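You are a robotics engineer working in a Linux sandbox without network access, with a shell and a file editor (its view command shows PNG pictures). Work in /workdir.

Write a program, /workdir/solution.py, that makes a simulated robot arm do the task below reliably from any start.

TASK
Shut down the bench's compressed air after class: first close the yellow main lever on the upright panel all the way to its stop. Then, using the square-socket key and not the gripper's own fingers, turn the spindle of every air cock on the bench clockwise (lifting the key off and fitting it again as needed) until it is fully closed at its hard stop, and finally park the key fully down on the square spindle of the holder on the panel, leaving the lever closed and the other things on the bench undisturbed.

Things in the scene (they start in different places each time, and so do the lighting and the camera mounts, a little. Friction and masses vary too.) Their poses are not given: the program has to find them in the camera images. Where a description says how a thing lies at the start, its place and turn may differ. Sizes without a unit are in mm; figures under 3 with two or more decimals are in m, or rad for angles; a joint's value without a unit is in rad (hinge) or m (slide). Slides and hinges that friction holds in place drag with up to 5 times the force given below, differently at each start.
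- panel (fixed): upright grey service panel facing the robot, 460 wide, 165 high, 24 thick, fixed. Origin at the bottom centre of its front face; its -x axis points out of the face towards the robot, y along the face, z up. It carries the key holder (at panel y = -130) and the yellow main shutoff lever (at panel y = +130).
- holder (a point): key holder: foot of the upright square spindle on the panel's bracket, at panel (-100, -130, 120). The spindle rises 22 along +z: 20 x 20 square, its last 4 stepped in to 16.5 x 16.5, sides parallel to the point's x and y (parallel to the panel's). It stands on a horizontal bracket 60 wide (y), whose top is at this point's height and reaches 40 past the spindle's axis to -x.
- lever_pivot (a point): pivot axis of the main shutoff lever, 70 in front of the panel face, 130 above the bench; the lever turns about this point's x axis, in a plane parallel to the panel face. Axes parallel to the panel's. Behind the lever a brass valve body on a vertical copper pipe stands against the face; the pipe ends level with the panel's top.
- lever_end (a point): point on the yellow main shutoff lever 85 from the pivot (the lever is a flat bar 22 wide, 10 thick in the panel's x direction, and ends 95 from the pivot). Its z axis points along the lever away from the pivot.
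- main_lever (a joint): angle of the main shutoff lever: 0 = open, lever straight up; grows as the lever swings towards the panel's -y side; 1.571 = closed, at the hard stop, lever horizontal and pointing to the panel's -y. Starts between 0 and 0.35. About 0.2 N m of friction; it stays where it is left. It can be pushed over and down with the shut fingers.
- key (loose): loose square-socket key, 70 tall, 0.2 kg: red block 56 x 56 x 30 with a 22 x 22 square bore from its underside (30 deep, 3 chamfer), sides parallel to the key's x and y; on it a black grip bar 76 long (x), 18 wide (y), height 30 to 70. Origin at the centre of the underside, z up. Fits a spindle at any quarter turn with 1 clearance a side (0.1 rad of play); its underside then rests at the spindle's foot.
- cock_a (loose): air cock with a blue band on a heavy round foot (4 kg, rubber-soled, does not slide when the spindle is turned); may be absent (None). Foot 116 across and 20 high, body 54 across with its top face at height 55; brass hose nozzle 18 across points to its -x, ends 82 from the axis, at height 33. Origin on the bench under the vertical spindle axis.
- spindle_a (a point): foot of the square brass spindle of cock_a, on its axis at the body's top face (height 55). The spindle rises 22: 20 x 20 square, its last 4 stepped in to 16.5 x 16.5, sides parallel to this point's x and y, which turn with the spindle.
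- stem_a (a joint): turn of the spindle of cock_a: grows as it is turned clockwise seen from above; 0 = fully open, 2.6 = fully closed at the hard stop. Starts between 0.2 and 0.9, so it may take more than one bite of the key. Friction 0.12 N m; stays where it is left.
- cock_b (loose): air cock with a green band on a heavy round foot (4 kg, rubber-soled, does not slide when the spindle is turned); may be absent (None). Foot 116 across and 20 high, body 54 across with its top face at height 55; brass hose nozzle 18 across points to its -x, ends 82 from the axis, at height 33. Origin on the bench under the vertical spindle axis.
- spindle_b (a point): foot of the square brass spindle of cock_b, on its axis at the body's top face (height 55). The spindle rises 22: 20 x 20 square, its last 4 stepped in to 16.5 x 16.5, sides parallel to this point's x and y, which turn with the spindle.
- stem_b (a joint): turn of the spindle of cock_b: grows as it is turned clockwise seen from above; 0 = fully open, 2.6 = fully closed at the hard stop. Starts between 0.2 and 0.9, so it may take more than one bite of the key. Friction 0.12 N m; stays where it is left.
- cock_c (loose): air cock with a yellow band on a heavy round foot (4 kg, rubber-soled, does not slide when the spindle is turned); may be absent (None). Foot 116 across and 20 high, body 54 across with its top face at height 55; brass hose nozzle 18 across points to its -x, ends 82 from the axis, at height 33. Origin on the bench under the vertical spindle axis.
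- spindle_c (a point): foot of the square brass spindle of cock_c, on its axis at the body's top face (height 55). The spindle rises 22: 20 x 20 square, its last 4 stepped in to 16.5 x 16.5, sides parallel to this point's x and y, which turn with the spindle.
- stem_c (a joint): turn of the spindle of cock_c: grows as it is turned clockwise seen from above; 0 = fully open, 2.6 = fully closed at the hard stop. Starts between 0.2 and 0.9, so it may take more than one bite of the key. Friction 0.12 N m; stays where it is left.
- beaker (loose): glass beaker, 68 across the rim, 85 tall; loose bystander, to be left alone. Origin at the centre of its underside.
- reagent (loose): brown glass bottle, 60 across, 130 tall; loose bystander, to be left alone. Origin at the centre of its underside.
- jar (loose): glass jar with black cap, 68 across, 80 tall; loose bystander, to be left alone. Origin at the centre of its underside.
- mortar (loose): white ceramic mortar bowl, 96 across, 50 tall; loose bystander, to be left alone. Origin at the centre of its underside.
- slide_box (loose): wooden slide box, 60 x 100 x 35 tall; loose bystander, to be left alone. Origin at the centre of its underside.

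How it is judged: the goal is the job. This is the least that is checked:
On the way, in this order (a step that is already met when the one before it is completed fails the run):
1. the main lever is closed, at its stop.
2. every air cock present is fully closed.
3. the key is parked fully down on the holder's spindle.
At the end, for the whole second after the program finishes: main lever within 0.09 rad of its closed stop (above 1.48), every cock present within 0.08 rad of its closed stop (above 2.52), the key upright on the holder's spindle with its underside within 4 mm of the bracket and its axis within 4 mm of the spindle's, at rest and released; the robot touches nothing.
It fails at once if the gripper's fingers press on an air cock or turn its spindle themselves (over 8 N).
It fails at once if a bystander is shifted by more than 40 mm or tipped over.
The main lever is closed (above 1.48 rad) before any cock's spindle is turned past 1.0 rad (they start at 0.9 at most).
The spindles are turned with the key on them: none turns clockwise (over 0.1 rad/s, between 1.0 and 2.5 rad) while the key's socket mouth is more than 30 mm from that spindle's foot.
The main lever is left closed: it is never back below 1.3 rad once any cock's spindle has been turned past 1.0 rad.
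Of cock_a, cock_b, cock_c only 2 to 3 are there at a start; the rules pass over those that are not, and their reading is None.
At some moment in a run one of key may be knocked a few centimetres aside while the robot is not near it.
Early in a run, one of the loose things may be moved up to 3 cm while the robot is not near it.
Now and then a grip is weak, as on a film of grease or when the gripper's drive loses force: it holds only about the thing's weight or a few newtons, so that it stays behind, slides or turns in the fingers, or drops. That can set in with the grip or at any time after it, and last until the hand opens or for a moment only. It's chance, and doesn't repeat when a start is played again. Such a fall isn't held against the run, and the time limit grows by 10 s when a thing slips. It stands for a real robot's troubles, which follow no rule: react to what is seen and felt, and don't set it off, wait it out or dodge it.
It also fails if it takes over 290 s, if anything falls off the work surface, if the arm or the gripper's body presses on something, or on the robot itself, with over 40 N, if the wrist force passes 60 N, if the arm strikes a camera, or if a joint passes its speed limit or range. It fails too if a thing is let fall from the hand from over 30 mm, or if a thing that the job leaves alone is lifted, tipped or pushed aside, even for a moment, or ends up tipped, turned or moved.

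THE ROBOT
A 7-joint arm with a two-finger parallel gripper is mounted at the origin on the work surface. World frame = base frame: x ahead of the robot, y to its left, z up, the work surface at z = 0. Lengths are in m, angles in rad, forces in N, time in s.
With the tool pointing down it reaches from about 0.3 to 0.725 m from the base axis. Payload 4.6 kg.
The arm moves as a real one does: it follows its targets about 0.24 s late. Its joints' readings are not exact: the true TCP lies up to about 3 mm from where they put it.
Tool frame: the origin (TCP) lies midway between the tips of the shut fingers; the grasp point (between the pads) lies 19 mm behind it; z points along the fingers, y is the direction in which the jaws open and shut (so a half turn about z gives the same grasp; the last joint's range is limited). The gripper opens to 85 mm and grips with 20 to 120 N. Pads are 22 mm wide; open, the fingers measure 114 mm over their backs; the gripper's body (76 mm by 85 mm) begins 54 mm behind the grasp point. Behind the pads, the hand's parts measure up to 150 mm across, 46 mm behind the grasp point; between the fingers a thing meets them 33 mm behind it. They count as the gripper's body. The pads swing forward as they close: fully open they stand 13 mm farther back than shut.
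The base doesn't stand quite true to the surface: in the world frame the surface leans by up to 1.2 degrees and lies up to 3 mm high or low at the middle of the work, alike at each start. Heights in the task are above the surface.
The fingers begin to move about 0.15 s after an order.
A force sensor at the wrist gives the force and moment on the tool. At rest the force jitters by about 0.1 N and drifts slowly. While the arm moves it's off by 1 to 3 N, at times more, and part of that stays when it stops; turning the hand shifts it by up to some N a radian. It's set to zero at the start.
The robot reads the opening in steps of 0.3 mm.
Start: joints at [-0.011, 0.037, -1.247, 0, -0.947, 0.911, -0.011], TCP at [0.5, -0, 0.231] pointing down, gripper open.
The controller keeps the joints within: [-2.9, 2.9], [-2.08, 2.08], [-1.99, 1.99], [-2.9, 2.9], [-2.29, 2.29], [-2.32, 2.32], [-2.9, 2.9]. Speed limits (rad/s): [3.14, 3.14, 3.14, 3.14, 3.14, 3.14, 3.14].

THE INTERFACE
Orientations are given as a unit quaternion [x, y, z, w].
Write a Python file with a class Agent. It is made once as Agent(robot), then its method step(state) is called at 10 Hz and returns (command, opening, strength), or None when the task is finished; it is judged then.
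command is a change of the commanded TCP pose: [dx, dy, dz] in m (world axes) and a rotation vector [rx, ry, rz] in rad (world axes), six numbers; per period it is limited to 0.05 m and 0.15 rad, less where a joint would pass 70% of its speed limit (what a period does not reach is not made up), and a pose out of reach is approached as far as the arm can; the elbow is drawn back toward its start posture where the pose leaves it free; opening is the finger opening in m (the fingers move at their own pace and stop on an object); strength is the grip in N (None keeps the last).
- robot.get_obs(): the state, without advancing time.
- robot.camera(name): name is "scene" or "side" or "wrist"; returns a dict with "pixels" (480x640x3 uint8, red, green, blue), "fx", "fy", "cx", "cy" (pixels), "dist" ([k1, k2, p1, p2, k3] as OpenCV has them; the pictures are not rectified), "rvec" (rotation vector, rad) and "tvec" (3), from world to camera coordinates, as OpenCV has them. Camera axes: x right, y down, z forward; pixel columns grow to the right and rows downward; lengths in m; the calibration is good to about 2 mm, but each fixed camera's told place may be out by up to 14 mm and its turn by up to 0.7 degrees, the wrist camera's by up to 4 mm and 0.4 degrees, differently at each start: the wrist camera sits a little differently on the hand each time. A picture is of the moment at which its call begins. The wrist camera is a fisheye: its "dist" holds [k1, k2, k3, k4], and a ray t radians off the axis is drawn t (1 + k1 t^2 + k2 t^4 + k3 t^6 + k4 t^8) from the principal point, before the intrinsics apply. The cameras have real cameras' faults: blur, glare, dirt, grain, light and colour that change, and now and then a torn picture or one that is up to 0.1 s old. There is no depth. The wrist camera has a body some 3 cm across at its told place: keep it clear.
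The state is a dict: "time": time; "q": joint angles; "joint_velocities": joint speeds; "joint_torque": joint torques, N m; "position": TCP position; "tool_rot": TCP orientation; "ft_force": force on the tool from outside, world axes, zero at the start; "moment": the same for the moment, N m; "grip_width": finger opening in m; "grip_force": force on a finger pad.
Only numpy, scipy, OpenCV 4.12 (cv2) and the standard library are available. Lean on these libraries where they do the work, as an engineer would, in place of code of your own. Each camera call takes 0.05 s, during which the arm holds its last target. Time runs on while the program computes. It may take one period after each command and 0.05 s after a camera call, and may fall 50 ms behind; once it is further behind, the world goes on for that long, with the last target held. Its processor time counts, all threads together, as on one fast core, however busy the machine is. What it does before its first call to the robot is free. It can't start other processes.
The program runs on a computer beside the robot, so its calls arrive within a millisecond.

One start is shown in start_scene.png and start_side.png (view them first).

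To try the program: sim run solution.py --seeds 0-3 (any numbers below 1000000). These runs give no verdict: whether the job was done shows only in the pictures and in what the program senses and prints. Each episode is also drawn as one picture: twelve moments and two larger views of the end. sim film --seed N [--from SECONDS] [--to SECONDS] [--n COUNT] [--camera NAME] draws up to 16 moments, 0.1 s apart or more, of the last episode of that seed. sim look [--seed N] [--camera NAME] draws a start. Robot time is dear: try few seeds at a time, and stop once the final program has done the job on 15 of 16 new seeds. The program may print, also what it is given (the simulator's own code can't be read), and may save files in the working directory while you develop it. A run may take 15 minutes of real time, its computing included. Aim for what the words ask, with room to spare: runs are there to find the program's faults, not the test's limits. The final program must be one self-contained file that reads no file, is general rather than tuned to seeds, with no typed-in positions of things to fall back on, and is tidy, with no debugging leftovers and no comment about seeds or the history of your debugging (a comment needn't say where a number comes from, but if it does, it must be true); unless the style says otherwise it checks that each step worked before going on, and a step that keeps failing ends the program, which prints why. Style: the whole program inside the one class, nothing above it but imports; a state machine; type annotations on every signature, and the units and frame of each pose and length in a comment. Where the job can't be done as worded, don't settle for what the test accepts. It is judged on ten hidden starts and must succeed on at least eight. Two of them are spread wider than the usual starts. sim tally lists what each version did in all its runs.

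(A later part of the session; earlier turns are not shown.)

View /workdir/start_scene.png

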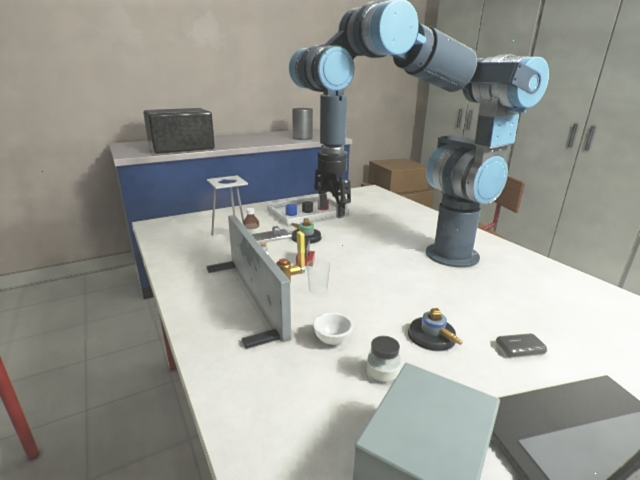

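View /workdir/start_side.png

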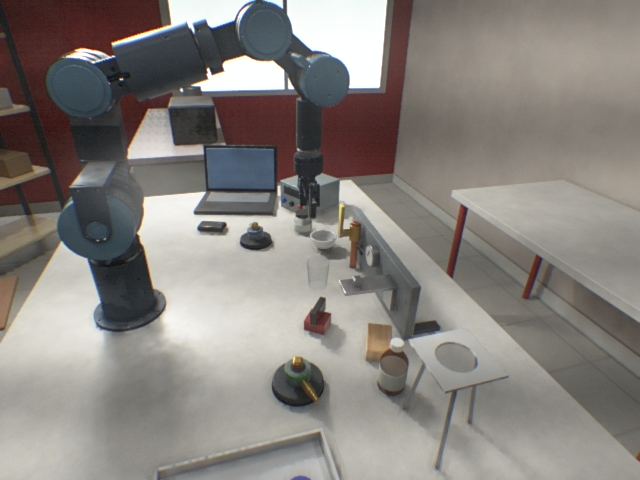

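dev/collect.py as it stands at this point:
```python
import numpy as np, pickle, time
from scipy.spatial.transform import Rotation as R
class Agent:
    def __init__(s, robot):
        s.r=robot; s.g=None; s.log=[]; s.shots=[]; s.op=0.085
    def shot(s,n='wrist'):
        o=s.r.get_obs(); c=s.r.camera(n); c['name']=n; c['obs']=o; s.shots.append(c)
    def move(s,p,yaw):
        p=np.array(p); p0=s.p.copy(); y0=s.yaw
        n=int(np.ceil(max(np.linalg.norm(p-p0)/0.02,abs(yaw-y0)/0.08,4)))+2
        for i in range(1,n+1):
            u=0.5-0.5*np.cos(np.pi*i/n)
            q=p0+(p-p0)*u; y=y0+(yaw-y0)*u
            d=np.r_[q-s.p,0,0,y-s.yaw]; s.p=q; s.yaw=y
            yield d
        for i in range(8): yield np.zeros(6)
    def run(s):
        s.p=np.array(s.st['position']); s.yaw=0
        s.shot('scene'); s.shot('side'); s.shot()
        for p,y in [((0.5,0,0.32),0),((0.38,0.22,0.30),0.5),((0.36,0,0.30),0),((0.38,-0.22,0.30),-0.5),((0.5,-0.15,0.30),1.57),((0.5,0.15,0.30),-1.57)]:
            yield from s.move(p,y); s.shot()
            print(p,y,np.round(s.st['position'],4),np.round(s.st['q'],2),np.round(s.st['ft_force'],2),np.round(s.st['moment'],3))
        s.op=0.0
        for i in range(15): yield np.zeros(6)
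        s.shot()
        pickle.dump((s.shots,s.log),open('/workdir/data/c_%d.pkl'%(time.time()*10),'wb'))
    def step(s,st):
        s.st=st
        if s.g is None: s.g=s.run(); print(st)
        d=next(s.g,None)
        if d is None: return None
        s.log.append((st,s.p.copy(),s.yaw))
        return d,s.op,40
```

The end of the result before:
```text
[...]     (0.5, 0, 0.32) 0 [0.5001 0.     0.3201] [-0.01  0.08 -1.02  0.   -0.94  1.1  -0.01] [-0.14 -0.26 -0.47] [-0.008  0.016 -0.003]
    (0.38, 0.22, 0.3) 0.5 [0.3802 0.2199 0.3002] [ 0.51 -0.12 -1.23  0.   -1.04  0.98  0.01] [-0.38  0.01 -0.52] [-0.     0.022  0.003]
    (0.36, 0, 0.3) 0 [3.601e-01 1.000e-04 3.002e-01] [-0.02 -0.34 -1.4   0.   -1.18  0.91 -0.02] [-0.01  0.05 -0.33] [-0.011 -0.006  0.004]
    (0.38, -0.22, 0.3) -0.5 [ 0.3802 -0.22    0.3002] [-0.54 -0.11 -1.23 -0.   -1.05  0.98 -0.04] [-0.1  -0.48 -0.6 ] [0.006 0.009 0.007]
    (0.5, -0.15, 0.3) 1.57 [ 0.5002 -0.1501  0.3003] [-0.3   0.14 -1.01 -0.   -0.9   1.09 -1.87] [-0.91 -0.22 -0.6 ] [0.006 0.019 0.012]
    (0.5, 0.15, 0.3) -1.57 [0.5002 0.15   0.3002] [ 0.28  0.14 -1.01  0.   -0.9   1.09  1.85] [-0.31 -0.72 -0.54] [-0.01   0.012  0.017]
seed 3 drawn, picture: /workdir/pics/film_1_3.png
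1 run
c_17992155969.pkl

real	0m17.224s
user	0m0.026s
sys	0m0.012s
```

```bash
cd /workdir; cat > dev/v1.py <<'E'
import pickle,glob,numpy as np,cv2
from scipy.spatial.transform import Rotation as R
np.set_printoptions(precision=4,suppress=True,linewidth=150)
sh,log=pickle.load(open(sorted(glob.glob('data/c_*'))[-1],'rb'))
for c in sh:
    Rc=R.from_rotvec(np.ravel(c['rvec'])).as_matrix(); C=-Rc.T@np.ravel(c['tvec'])
    Rt=R.from_quat(c['obs']['tool_rot']).as_matrix()
    print(c['name'],[c[k] for k in('fx','fy','cx','cy','dist')],C)
    if c['name']=='wrist': print(Rt.T@(C-c['obs']['position']),(Rt.T@Rc.T).ravel())
im=[c['pixels'][...,::-1] for c in sh[2:]]
cv2.imwrite('m0.png',np.vstack([np.hstack(im[1:4]),np.hstack(im[4:7])]))
cv2.imwrite('m1.png',cv2.resize(im[7],None,fx=2,fy=2))
for st,p,y in log[:45]: print(round(st['time'],2),st['position'],p,st['ft_force'],st['moment'])
for st,p,y in log[-16:]: print(round(st['time'],2),st['grip_width'],st['grip_force'])
E
python3 dev/v1.py
```

View /workdir/m0.png

View /workdir/m1.png

```text
scene [390.05, 389.66, 321.43, 240.47, array([-0.0533,  0.0613,  0.0001,  0.0002, -0.0203])] [1.0182 0.8442 0.6144]
side [392.82, 392.22, 321.86, 243.25, array([-0.0536,  0.0599,  0.0004,  0.0013, -0.0205])] [ 0.211  -0.9466  0.6752]
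wrist [213.0, 213.1, 319.5, 239.5, array([-0.0129, -0.0052,  0.    ,  0.    ])] [ 0.5782 -0.0075  0.3739]
[ 0.0783  0.0075 -0.1429] [-0.0003 -0.9524 -0.3048  1.     -0.0002 -0.0004  0.0003 -0.3048  0.9524]
wrist [213.0, 213.1, 319.5, 239.5, array([-0.0129, -0.0052,  0.    ,  0.    ])] [ 0.5785 -0.0075  0.463 ]
[ 0.0783  0.0075 -0.1429] [-0.0003 -0.9524 -0.3048  1.     -0.0002 -0.0004  0.0003 -0.3048  0.9524]
wrist [213.0, 213.1, 319.5, 239.5, array([-0.0129, -0.0052,  0.    ,  0.    ])] [0.4525 0.2509 0.4432]
[ 0.0783  0.0075 -0.1429] [-0.0003 -0.9524 -0.3048  1.     -0.0002 -0.0004  0.0003 -0.3048  0.9524]
wrist [213.0, 213.1, 319.5, 239.5, array([-0.0129, -0.0052,  0.    ,  0.    ])] [ 0.4385 -0.0075  0.4431]
[ 0.0783  0.0075 -0.1429] [-0.0003 -0.9524 -0.3048  1.     -0.0002 -0.0004  0.0003 -0.3048  0.9524]
wrist [213.0, 213.1, 319.5, 239.5, array([-0.0129, -0.0052,  0.    ,  0.    ])] [ 0.4453 -0.2642  0.4432]
[ 0.0783  0.0075 -0.1429] [-0.0003 -0.9524 -0.3048  1.     -0.0002 -0.0004  0.0003 -0.3048  0.9524]
wrist [213.0, 213.1, 319.5, 239.5, array([-0.0129, -0.0052,  0.    ,  0.    ])] [ 0.5078 -0.0717  0.4432]
[ 0.0783  0.0075 -0.1429] [-0.0003 -0.9524 -0.3048  1.     -0.0002 -0.0004  0.0003 -0.3048  0.9524]
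wrist [213.0, 213.1, 319.5, 239.5, array([-0.0129, -0.0052,  0.    ,  0.    ])] [0.4927 0.0716 0.4431]
[ 0.0783  0.0075 -0.1429] [-0.0003 -0.9524 -0.3048  1.     -0.0002 -0.0004  0.0003 -0.3048  0.9524]
wrist [213.0, 213.1, 319.5, 239.5, array([-0.0129, -0.0052,  0.    ,  0.    ])] [0.4928 0.0717 0.4432]
[ 0.0783  0.0075 -0.1429] [-0.0003 -0.9524 -0.3048  1.     -0.0002 -0.0004  0.0003 -0.3048  0.9524]
0.0 [0.4998 0.     0.231 ] [0.4998 0.     0.2355] [0. 0. 0.] [-0.0041 -0.0057 -0.0087]
0.25 [0.4998 0.     0.2311] [0.4998 0.     0.2478] [-0.1232 -0.004  -0.0443] [-0.0053 -0.0006  0.0013]
0.35 [0.4999 0.     0.2323] [0.4999 0.     0.2656] [-0.0218 -0.223  -1.1136] [ 0.0038 -0.0055 -0.0093]
0.45 [0.5001 0.     0.238 ] [0.4999 0.     0.2854] [-0.3089 -0.2887 -1.1161] [-0.0049 -0.0157 -0.0167]
0.55 [0.5002 0.     0.2487] [0.5    0.     0.3033] [ 0.1236  0.0391 -0.2998] [0.0031 0.0054 0.0055]
0.65 [0.5004 0.     0.2638] [0.5    0.     0.3156] [ 0.2936 -0.0547 -0.3256] [0.0067 0.0078 0.0171]
0.75 [0.5001 0.     0.2808] [0.5  0.   0.32] [-0.1077  0.0129 -0.2116] [-0.011   0.0033  0.0025]
0.85 [0.5002 0.     0.2969] [0.5  0.   0.32] [-0.0393  1.2072 -0.6153] [-0.0023 -0.0024 -0.0051]
0.95 [0.5003 0.     0.3088] [0.5  0.   0.32] [ 0.1002  0.0063 -0.0561] [-0.0082  0.0136 -0.0087]
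1.05 [0.5002 0.     0.3153] [0.5  0.   0.32] [-0.004  -0.0748 -0.7533] [0.0005 0.0155 0.0014]
1.15 [0.5001 0.     0.318 ] [0.5  0.   0.32] [ 0.0388 -0.0103 -0.5095] [-0.0079  0.0063  0.0005]
1.25 [0.5    0.     0.3192] [0.5  0.   0.32] [-0.2192 -0.3051 -0.3431] [ 0.0127  0.0088 -0.0111]
1.35 [0.5001 0.     0.3197] [0.5  0.   0.32] [-0.1275 -0.2263 -0.3536] [-0.0007  0.0296  0.0051]
1.45 [0.5001 0.     0.32  ] [0.5  0.   0.32] [ 0.0941 -0.1995 -0.4118] [0.0053 0.0206 0.0102]
1.55 [0.5001 0.     0.3201] [0.5  0.   0.32] [ 0.0565 -0.3893 -0.4767] [ 0.0142  0.0054 -0.005 ]
1.65 [0.5001 0.     0.3201] [0.4987 0.0024 0.3198] [-0.1393 -0.2606 -0.4748] [-0.0079  0.0164 -0.003 ]
1.8 [0.5002 0.     0.3202] [0.4948 0.0095 0.3191] [-0.138  -0.242  -0.4992] [ 0.0102 -0.0069 -0.0173]
1.9 [0.5001 0.0005 0.3203] [0.4885 0.021  0.3181] [ 0.0669 -0.7477 -0.8057] [-0.029  -0.0019 -0.0042]
2.0 [0.4987 0.0035 0.3203] [0.4801 0.0364 0.3167] [ 0.2063 -0.6172 -0.0563] [-0.0322 -0.003  -0.0119]
2.1 [0.4949 0.0101 0.3195] [0.47  0.055 0.315] [-0.6391 -0.9025 -0.2794] [-0.0514  0.005   0.0032]
2.2 [0.4893 0.0206 0.3185] [0.4585 0.076  0.3131] [ 0.027  -0.1944 -0.5752] [-0.0277 -0.0091  0.009 ]
2.3 [0.4817 0.0349 0.3173] [0.4463 0.0985 0.311 ] [ 1.0698 -0.8959 -0.3869] [-0.0325 -0.0048 -0.0002]
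2.4 [0.4725 0.0523 0.3158] [0.4337 0.1215 0.309 ] [ 0.0923 -1.1871  1.0316] [-0.0214 -0.0133  0.0027]
2.5 [0.4619 0.0721 0.314 ] [0.4215 0.144  0.3069] [-0.1319 -1.0796 -0.3633] [-0.0145  0.0066  0.0222]
2.6 [0.4503 0.0936 0.3121] [0.41  0.165 0.305] [ 0.2506 -0.0722 -1.2122] [-0.0126 -0.0057  0.0101]
2.7 [0.4383 0.1158 0.3101] [0.3999 0.1836 0.3033] [ 0.5967  0.0887 -1.5846] [-0.0113  0.0015 -0.    ]
2.8 [0.4263 0.1377 0.3081] [0.3915 0.199  0.3019] [-0.122  -0.6433 -0.6841] [ 0.0095  0.0146 -0.0123]
2.9 [0.4149 0.1583 0.3062] [0.3852 0.2105 0.3009] [-0.9821  0.1397 -1.5457] [ 0.0181  0.0012 -0.0077]
3.0 [0.4046 0.1768 0.3044] [0.3813 0.2176 0.3002] [-0.7424  0.0248 -1.0287] [ 0.0128  0.0225 -0.0047]
3.1 [0.3958 0.1925 0.303 ] [0.38 0.22 0.3 ] [-1.7734 -0.0435 -0.6285] [0.0206 0.0106 0.0018]
3.2 [0.389  0.2046 0.3019] [0.38 0.22 0.3 ] [-0.4821  0.0842 -0.4391] [ 0.0393  0.023  -0.004 ]
3.3 [0.3844 0.2125 0.3011] [0.38 0.22 0.3 ] [-0.2221 -0.0131 -0.571 ] [0.0145 0.0243 0.0055]
3.4 [0.382  0.2167 0.3006] [0.38 0.22 0.3 ] [-0.7099 -0.2358 -0.5687] [ 0.0066  0.0157 -0.0044]
3.5 [0.381  0.2186 0.3004] [0.38 0.22 0.3 ] [-0.1926 -0.3344 -0.3533] [-0.0044  0.0166 -0.0124]
3.6 [0.3806 0.2193 0.3003] [0.38 0.22 0.3 ] [-0.3803 -0.0377 -0.3179] [-0.0066  0.0029 -0.0073]
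3.7 [0.3804 0.2197 0.3003] [0.38 0.22 0.3 ] [-0.4638 -0.2388 -0.6051] [ 0.0011  0.0182 -0.0035]
3.8 [0.3803 0.2198 0.3003] [0.38 0.22 0.3 ] [-0.3591 -0.0539 -0.521 ] [-0.0018  0.0116 -0.0088]
3.9 [0.3802 0.2199 0.3003] [0.38 0.22 0.3 ] [-0.4215 -0.0719 -0.4565] [0.0054 0.0128 0.0019]
4.0 [0.3802 0.2199 0.3002] [0.3797 0.2172 0.3   ] [-0.385   0.0081 -0.5217] [-0.0004  0.0215  0.0027]
4.15 [0.3802 0.22   0.3002] [0.379  0.2091 0.3   ] [-0.3623 -0.0022 -0.4998] [-0.0052  0.0041  0.0047]
4.25 [0.38   0.2194 0.3002] [0.3778 0.196  0.3   ] [-0.2775  0.2508 -0.3857] [ 0.0203  0.0285 -0.0075]
4.35 [0.3797 0.216  0.3002] [0.3762 0.1786 0.3   ] [-0.4625 -0.1117 -0.6143] [ 0.0412  0.01   -0.0019]
4.45 [0.3791 0.2085 0.3002] [0.3743 0.1577 0.3   ] [-0.7862  0.565   0.2236] [ 0.0197 -0.0048 -0.0071]
4.55 [0.3782 0.1966 0.3003] [0.3722 0.1345 0.3   ] [-0.1652  1.3555 -0.1024] [0.0304 0.008  0.0054]
4.65 [0.377  0.1805 0.3004] [0.37 0.11 0.3 ] [-0.2279  0.633  -0.1662] [0.0425 0.013  0.0132]
17.1 0.08508600000000001 0.0
17.2 0.08508600000000001 0.0
17.35 0.08508600000000001 0.0
17.45 0.079544 0.0
17.55 0.06585200000000001 0.0
17.65 0.051182 0.0
17.75 0.035534 0.0
17.85 0.01956 0.0
17.95 0.0042380000000000004 0.0
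18.05 0.0 0.0
18.15 0.0 0.0
18.25 0.0 0.0
18.35 0.0 0.0
18.45 0.0 0.0
18.55 0.0 0.0
18.65 0.0 0.0
```

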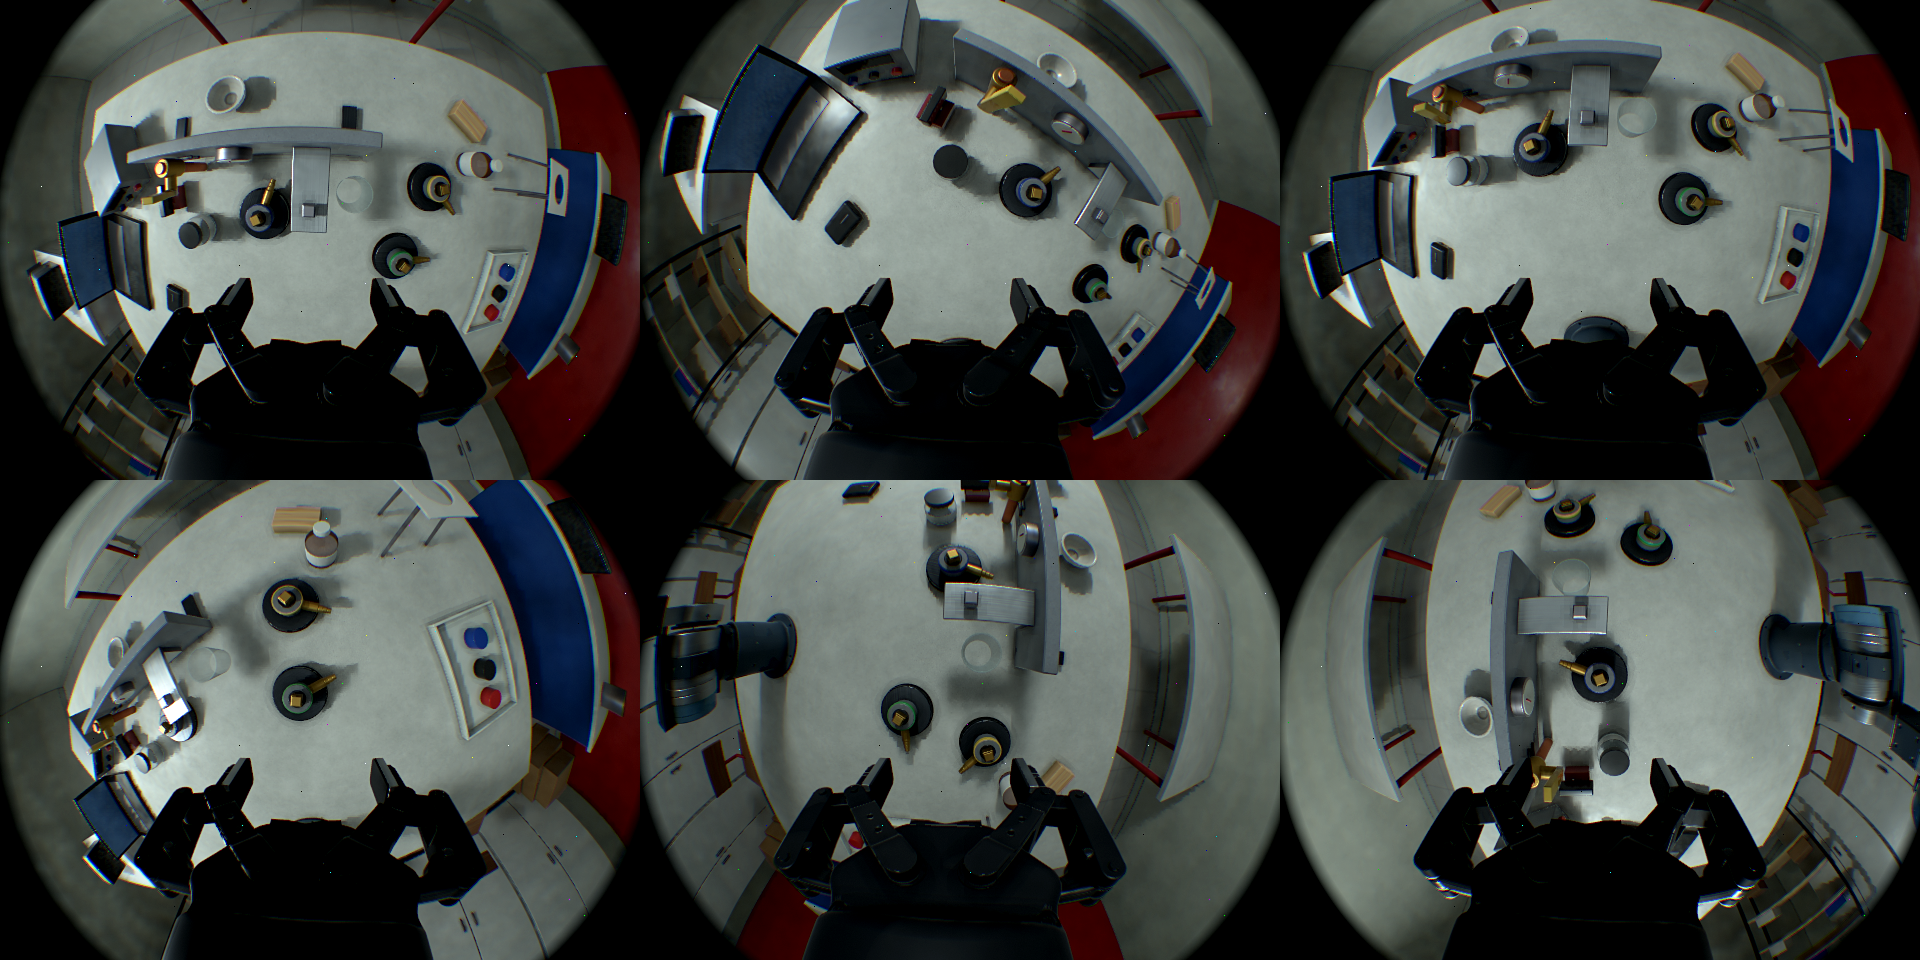

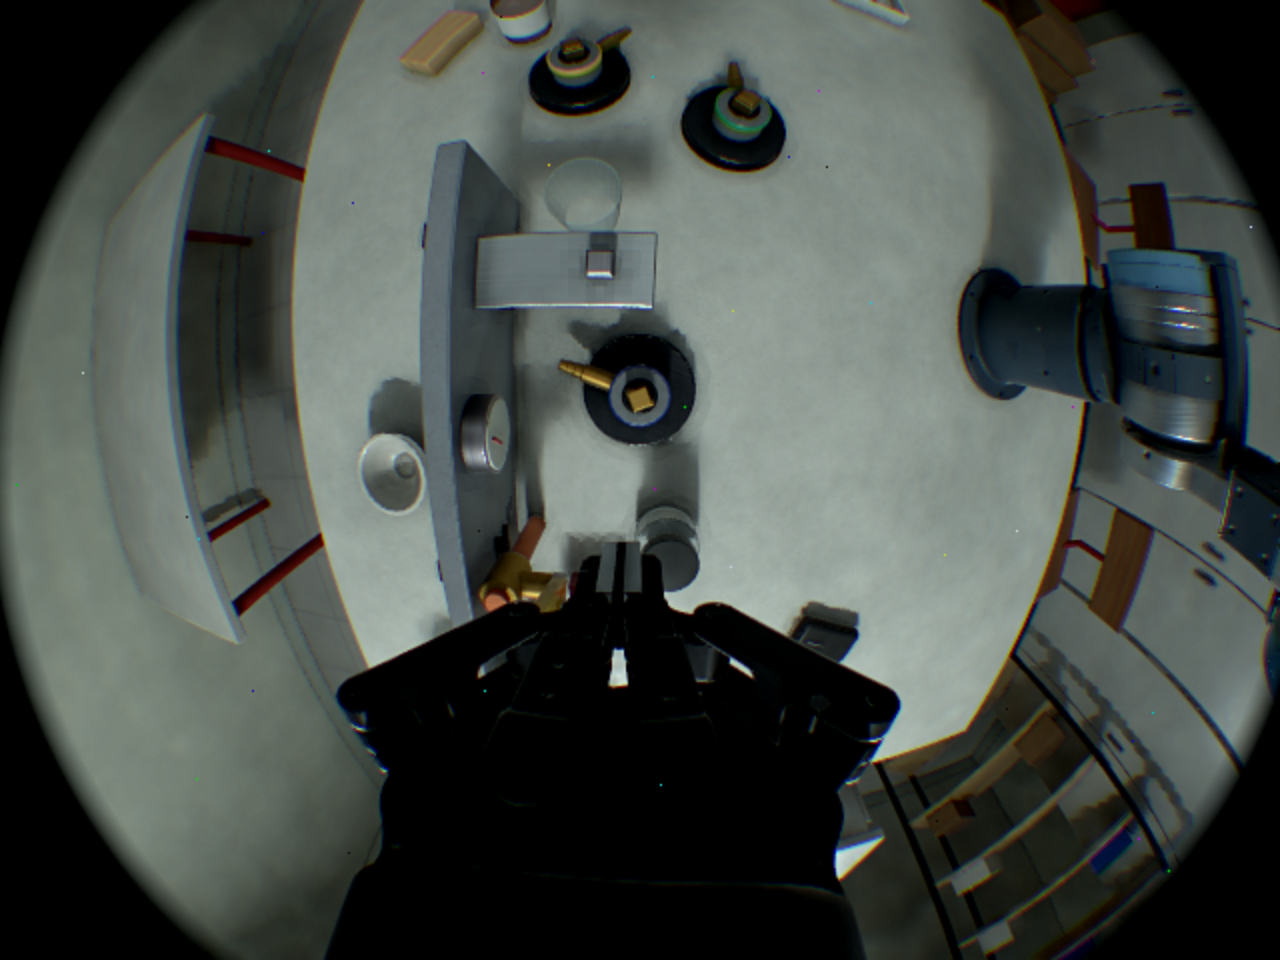

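```bash
cd /workdir; python3 - <<'E'
s=open('dev/collect.py').read()
a=s.index("        s.shot('scene')"); b=s.index("    def step")
s=s[:a]+'''        for p,y in [((0.48,0,0.29),0),((0.48,0,0.29),1.5),((0.42,0.24,0.29),0.3),((0.36,0.0,0.29),0),((0.42,-0.24,0.29),-0.3),((0.48,0,0.29),-1.5)]:
            yield from s.move(p,y); s.shot()
        n='/workdir/data/s_%d.pkl'%(time.time()*1000); print(n)
        pickle.dump(s.shots,open(n,'wb'))
'''+s[b:].replace("; print(st)","")
open('dev/collect.py','w').write(s)
E
sim run dev/collect.py --seeds 0-5; ls data
```

```bash
cd /workdir; time (for s in $(seq 6 29); do sim look --seed $s --camera wrist >/dev/null; done); python3 -c "
import cv2,numpy as np
for k in range(2):
  rows=[np.hstack([cv2.imread(f'pics/look_{19+12*k+4*r+c}.png')[:400,60:580] for c in range(4)]) for r in range(3)]
  cv2.imwrite(f'm{k}.png',np.vstack(rows))
"
```

View /workdir/m0.png

View /workdir/m1.png

```text
seed 0: ran (15.5 s)
  peaks (forces smoothed over 0.04 s; joint_speed as a share of its limit): {'wrist_N': 0.5, 'joint_speed': 0.49}
  printed:
    /workdir/data/s_1799215744924.pkl
seed 1: ran (15.5 s)
  peaks (forces smoothed over 0.04 s; joint_speed as a share of its limit): {'wrist_N': 0.5, 'joint_speed': 0.49}
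  printed:
    /workdir/data/s_1799215745048.pkl
seed 2: ran (15.5 s)
  peaks (forces smoothed over 0.04 s; joint_speed as a share of its limit): {'wrist_N': 0.5, 'joint_speed': 0.49}
  printed:
    /workdir/data/s_1799215745089.pkl
seed 3: ran (15.5 s)
  peaks (forces smoothed over 0.04 s; joint_speed as a share of its limit): {'wrist_N': 0.49, 'joint_speed': 0.49}
  printed:
    /workdir/data/s_1799215744976.pkl
seed 4: ran (15.5 s)
  peaks (forces smoothed over 0.04 s; joint_speed as a share of its limit): {'wrist_N': 0.5, 'joint_speed': 0.49}
  printed:
    /workdir/data/s_1799215755276.pkl
seed 5: ran (15.5 s)
  peaks (forces smoothed over 0.04 s; joint_speed as a share of its limit): {'wrist_N': 0.5, 'joint_speed': 0.49}
  printed:
    /workdir/data/s_1799215755977.pkl
seed 0 drawn, picture: /workdir/pics/film_7_0.png
seed 1 drawn, picture: /workdir/pics/film_7_1.png
seed 2 drawn, picture: /workdir/pics/film_7_2.png
seed 3 drawn, picture: /workdir/pics/film_7_3.png
seed 4 drawn, picture: /workdir/pics/film_7_4.png
seed 5 drawn, picture: /workdir/pics/film_7_5.png
6 run
c_17992155969.pkl
s_1799215744924.pkl
s_1799215744976.pkl
s_1799215745048.pkl
s_1799215745089.pkl
s_1799215755276.pkl
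s_1799215755977.pkl
```

```text

real	0m53.590s
user	0m0.662s
sys	0m0.180s
```

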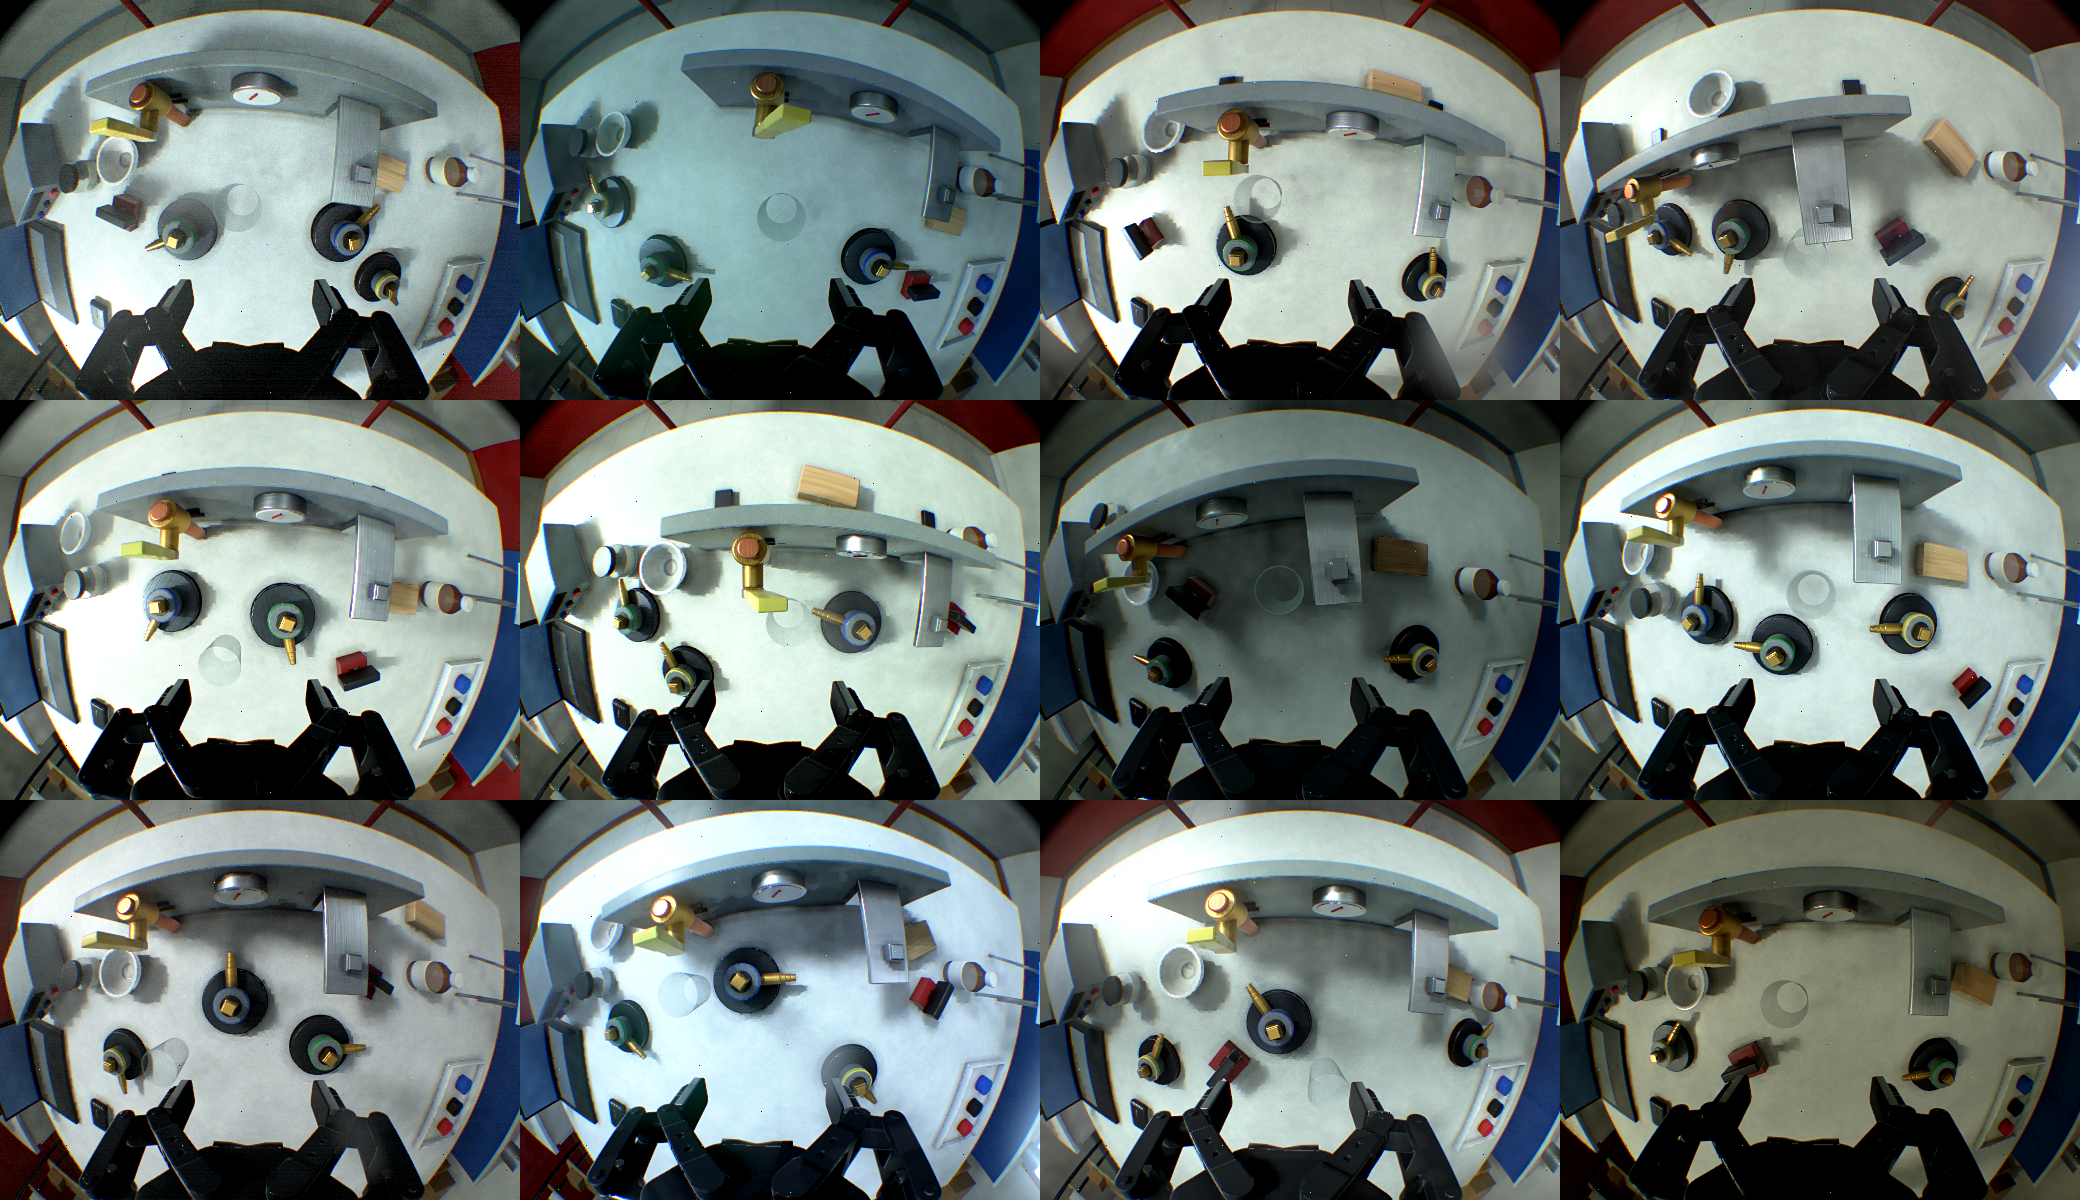

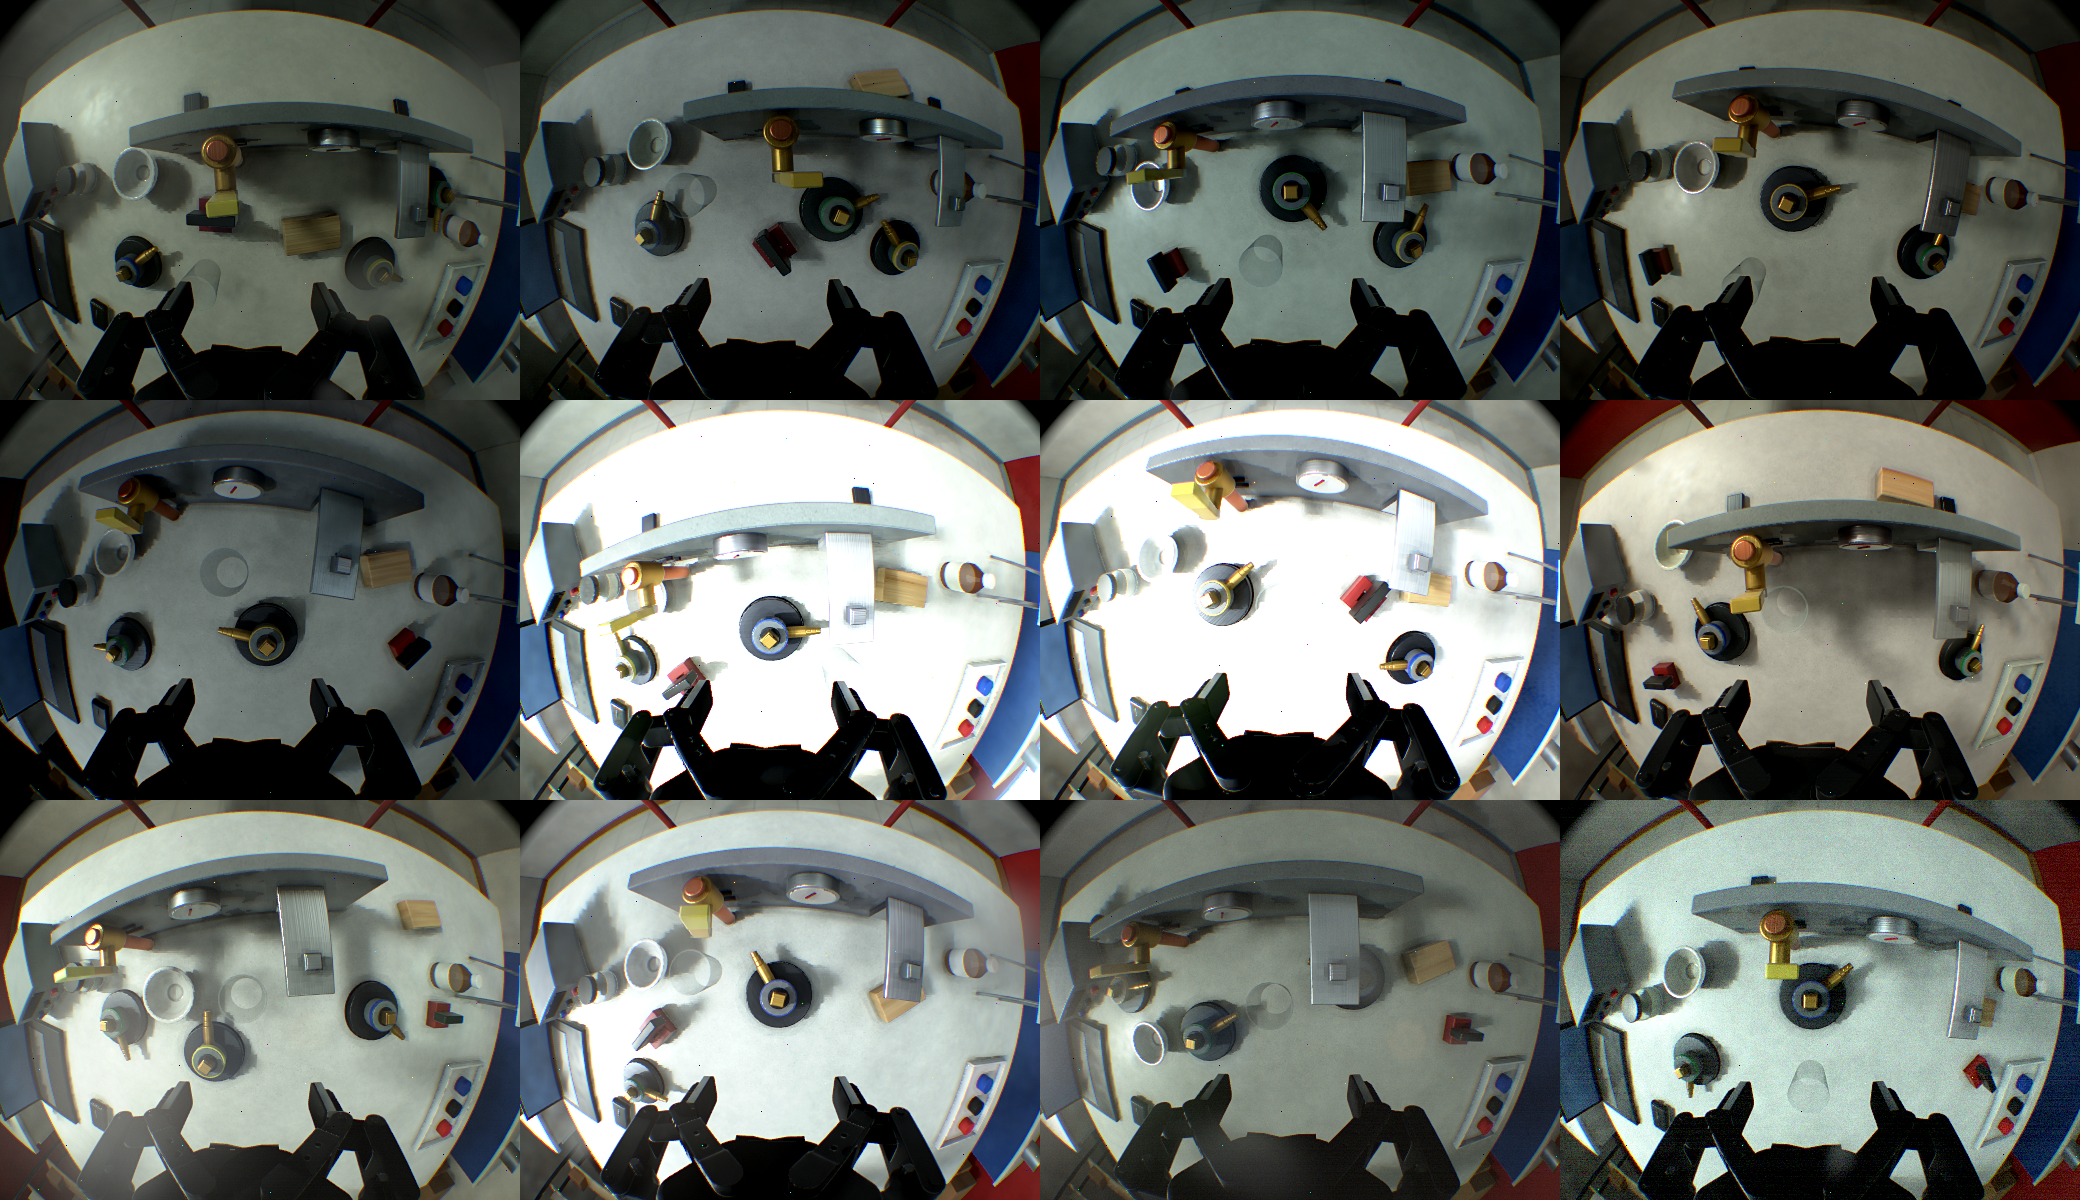

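```bash
cd /workdir; for s in 28 18; do sim look --seed $s --camera side; sim look --seed $s --camera scene; done;  python3 -c "
import cv2,numpy as np
f=lambda n,x,y:cv2.resize(cv2.imread(f'pics/look_{n}.png')[y:y+200,x:x+260],None,fx=2.5,fy=2.5,interpolation=cv2.INTER_CUBIC)
cv2.imwrite('m0.png',np.vstack([np.hstack([f(41,220,70),f(43,220,200),f(44,180,180)]),np.hstack([f(31,320,100),f(45,220,200),f(46,180,180)])]))
"
```

View /workdir/m0.png

```text
picture: /workdir/pics/look_43.png
picture: /workdir/pics/look_44.png
picture: /workdir/pics/look_45.png
picture: /workdir/pics/look_46.png
```

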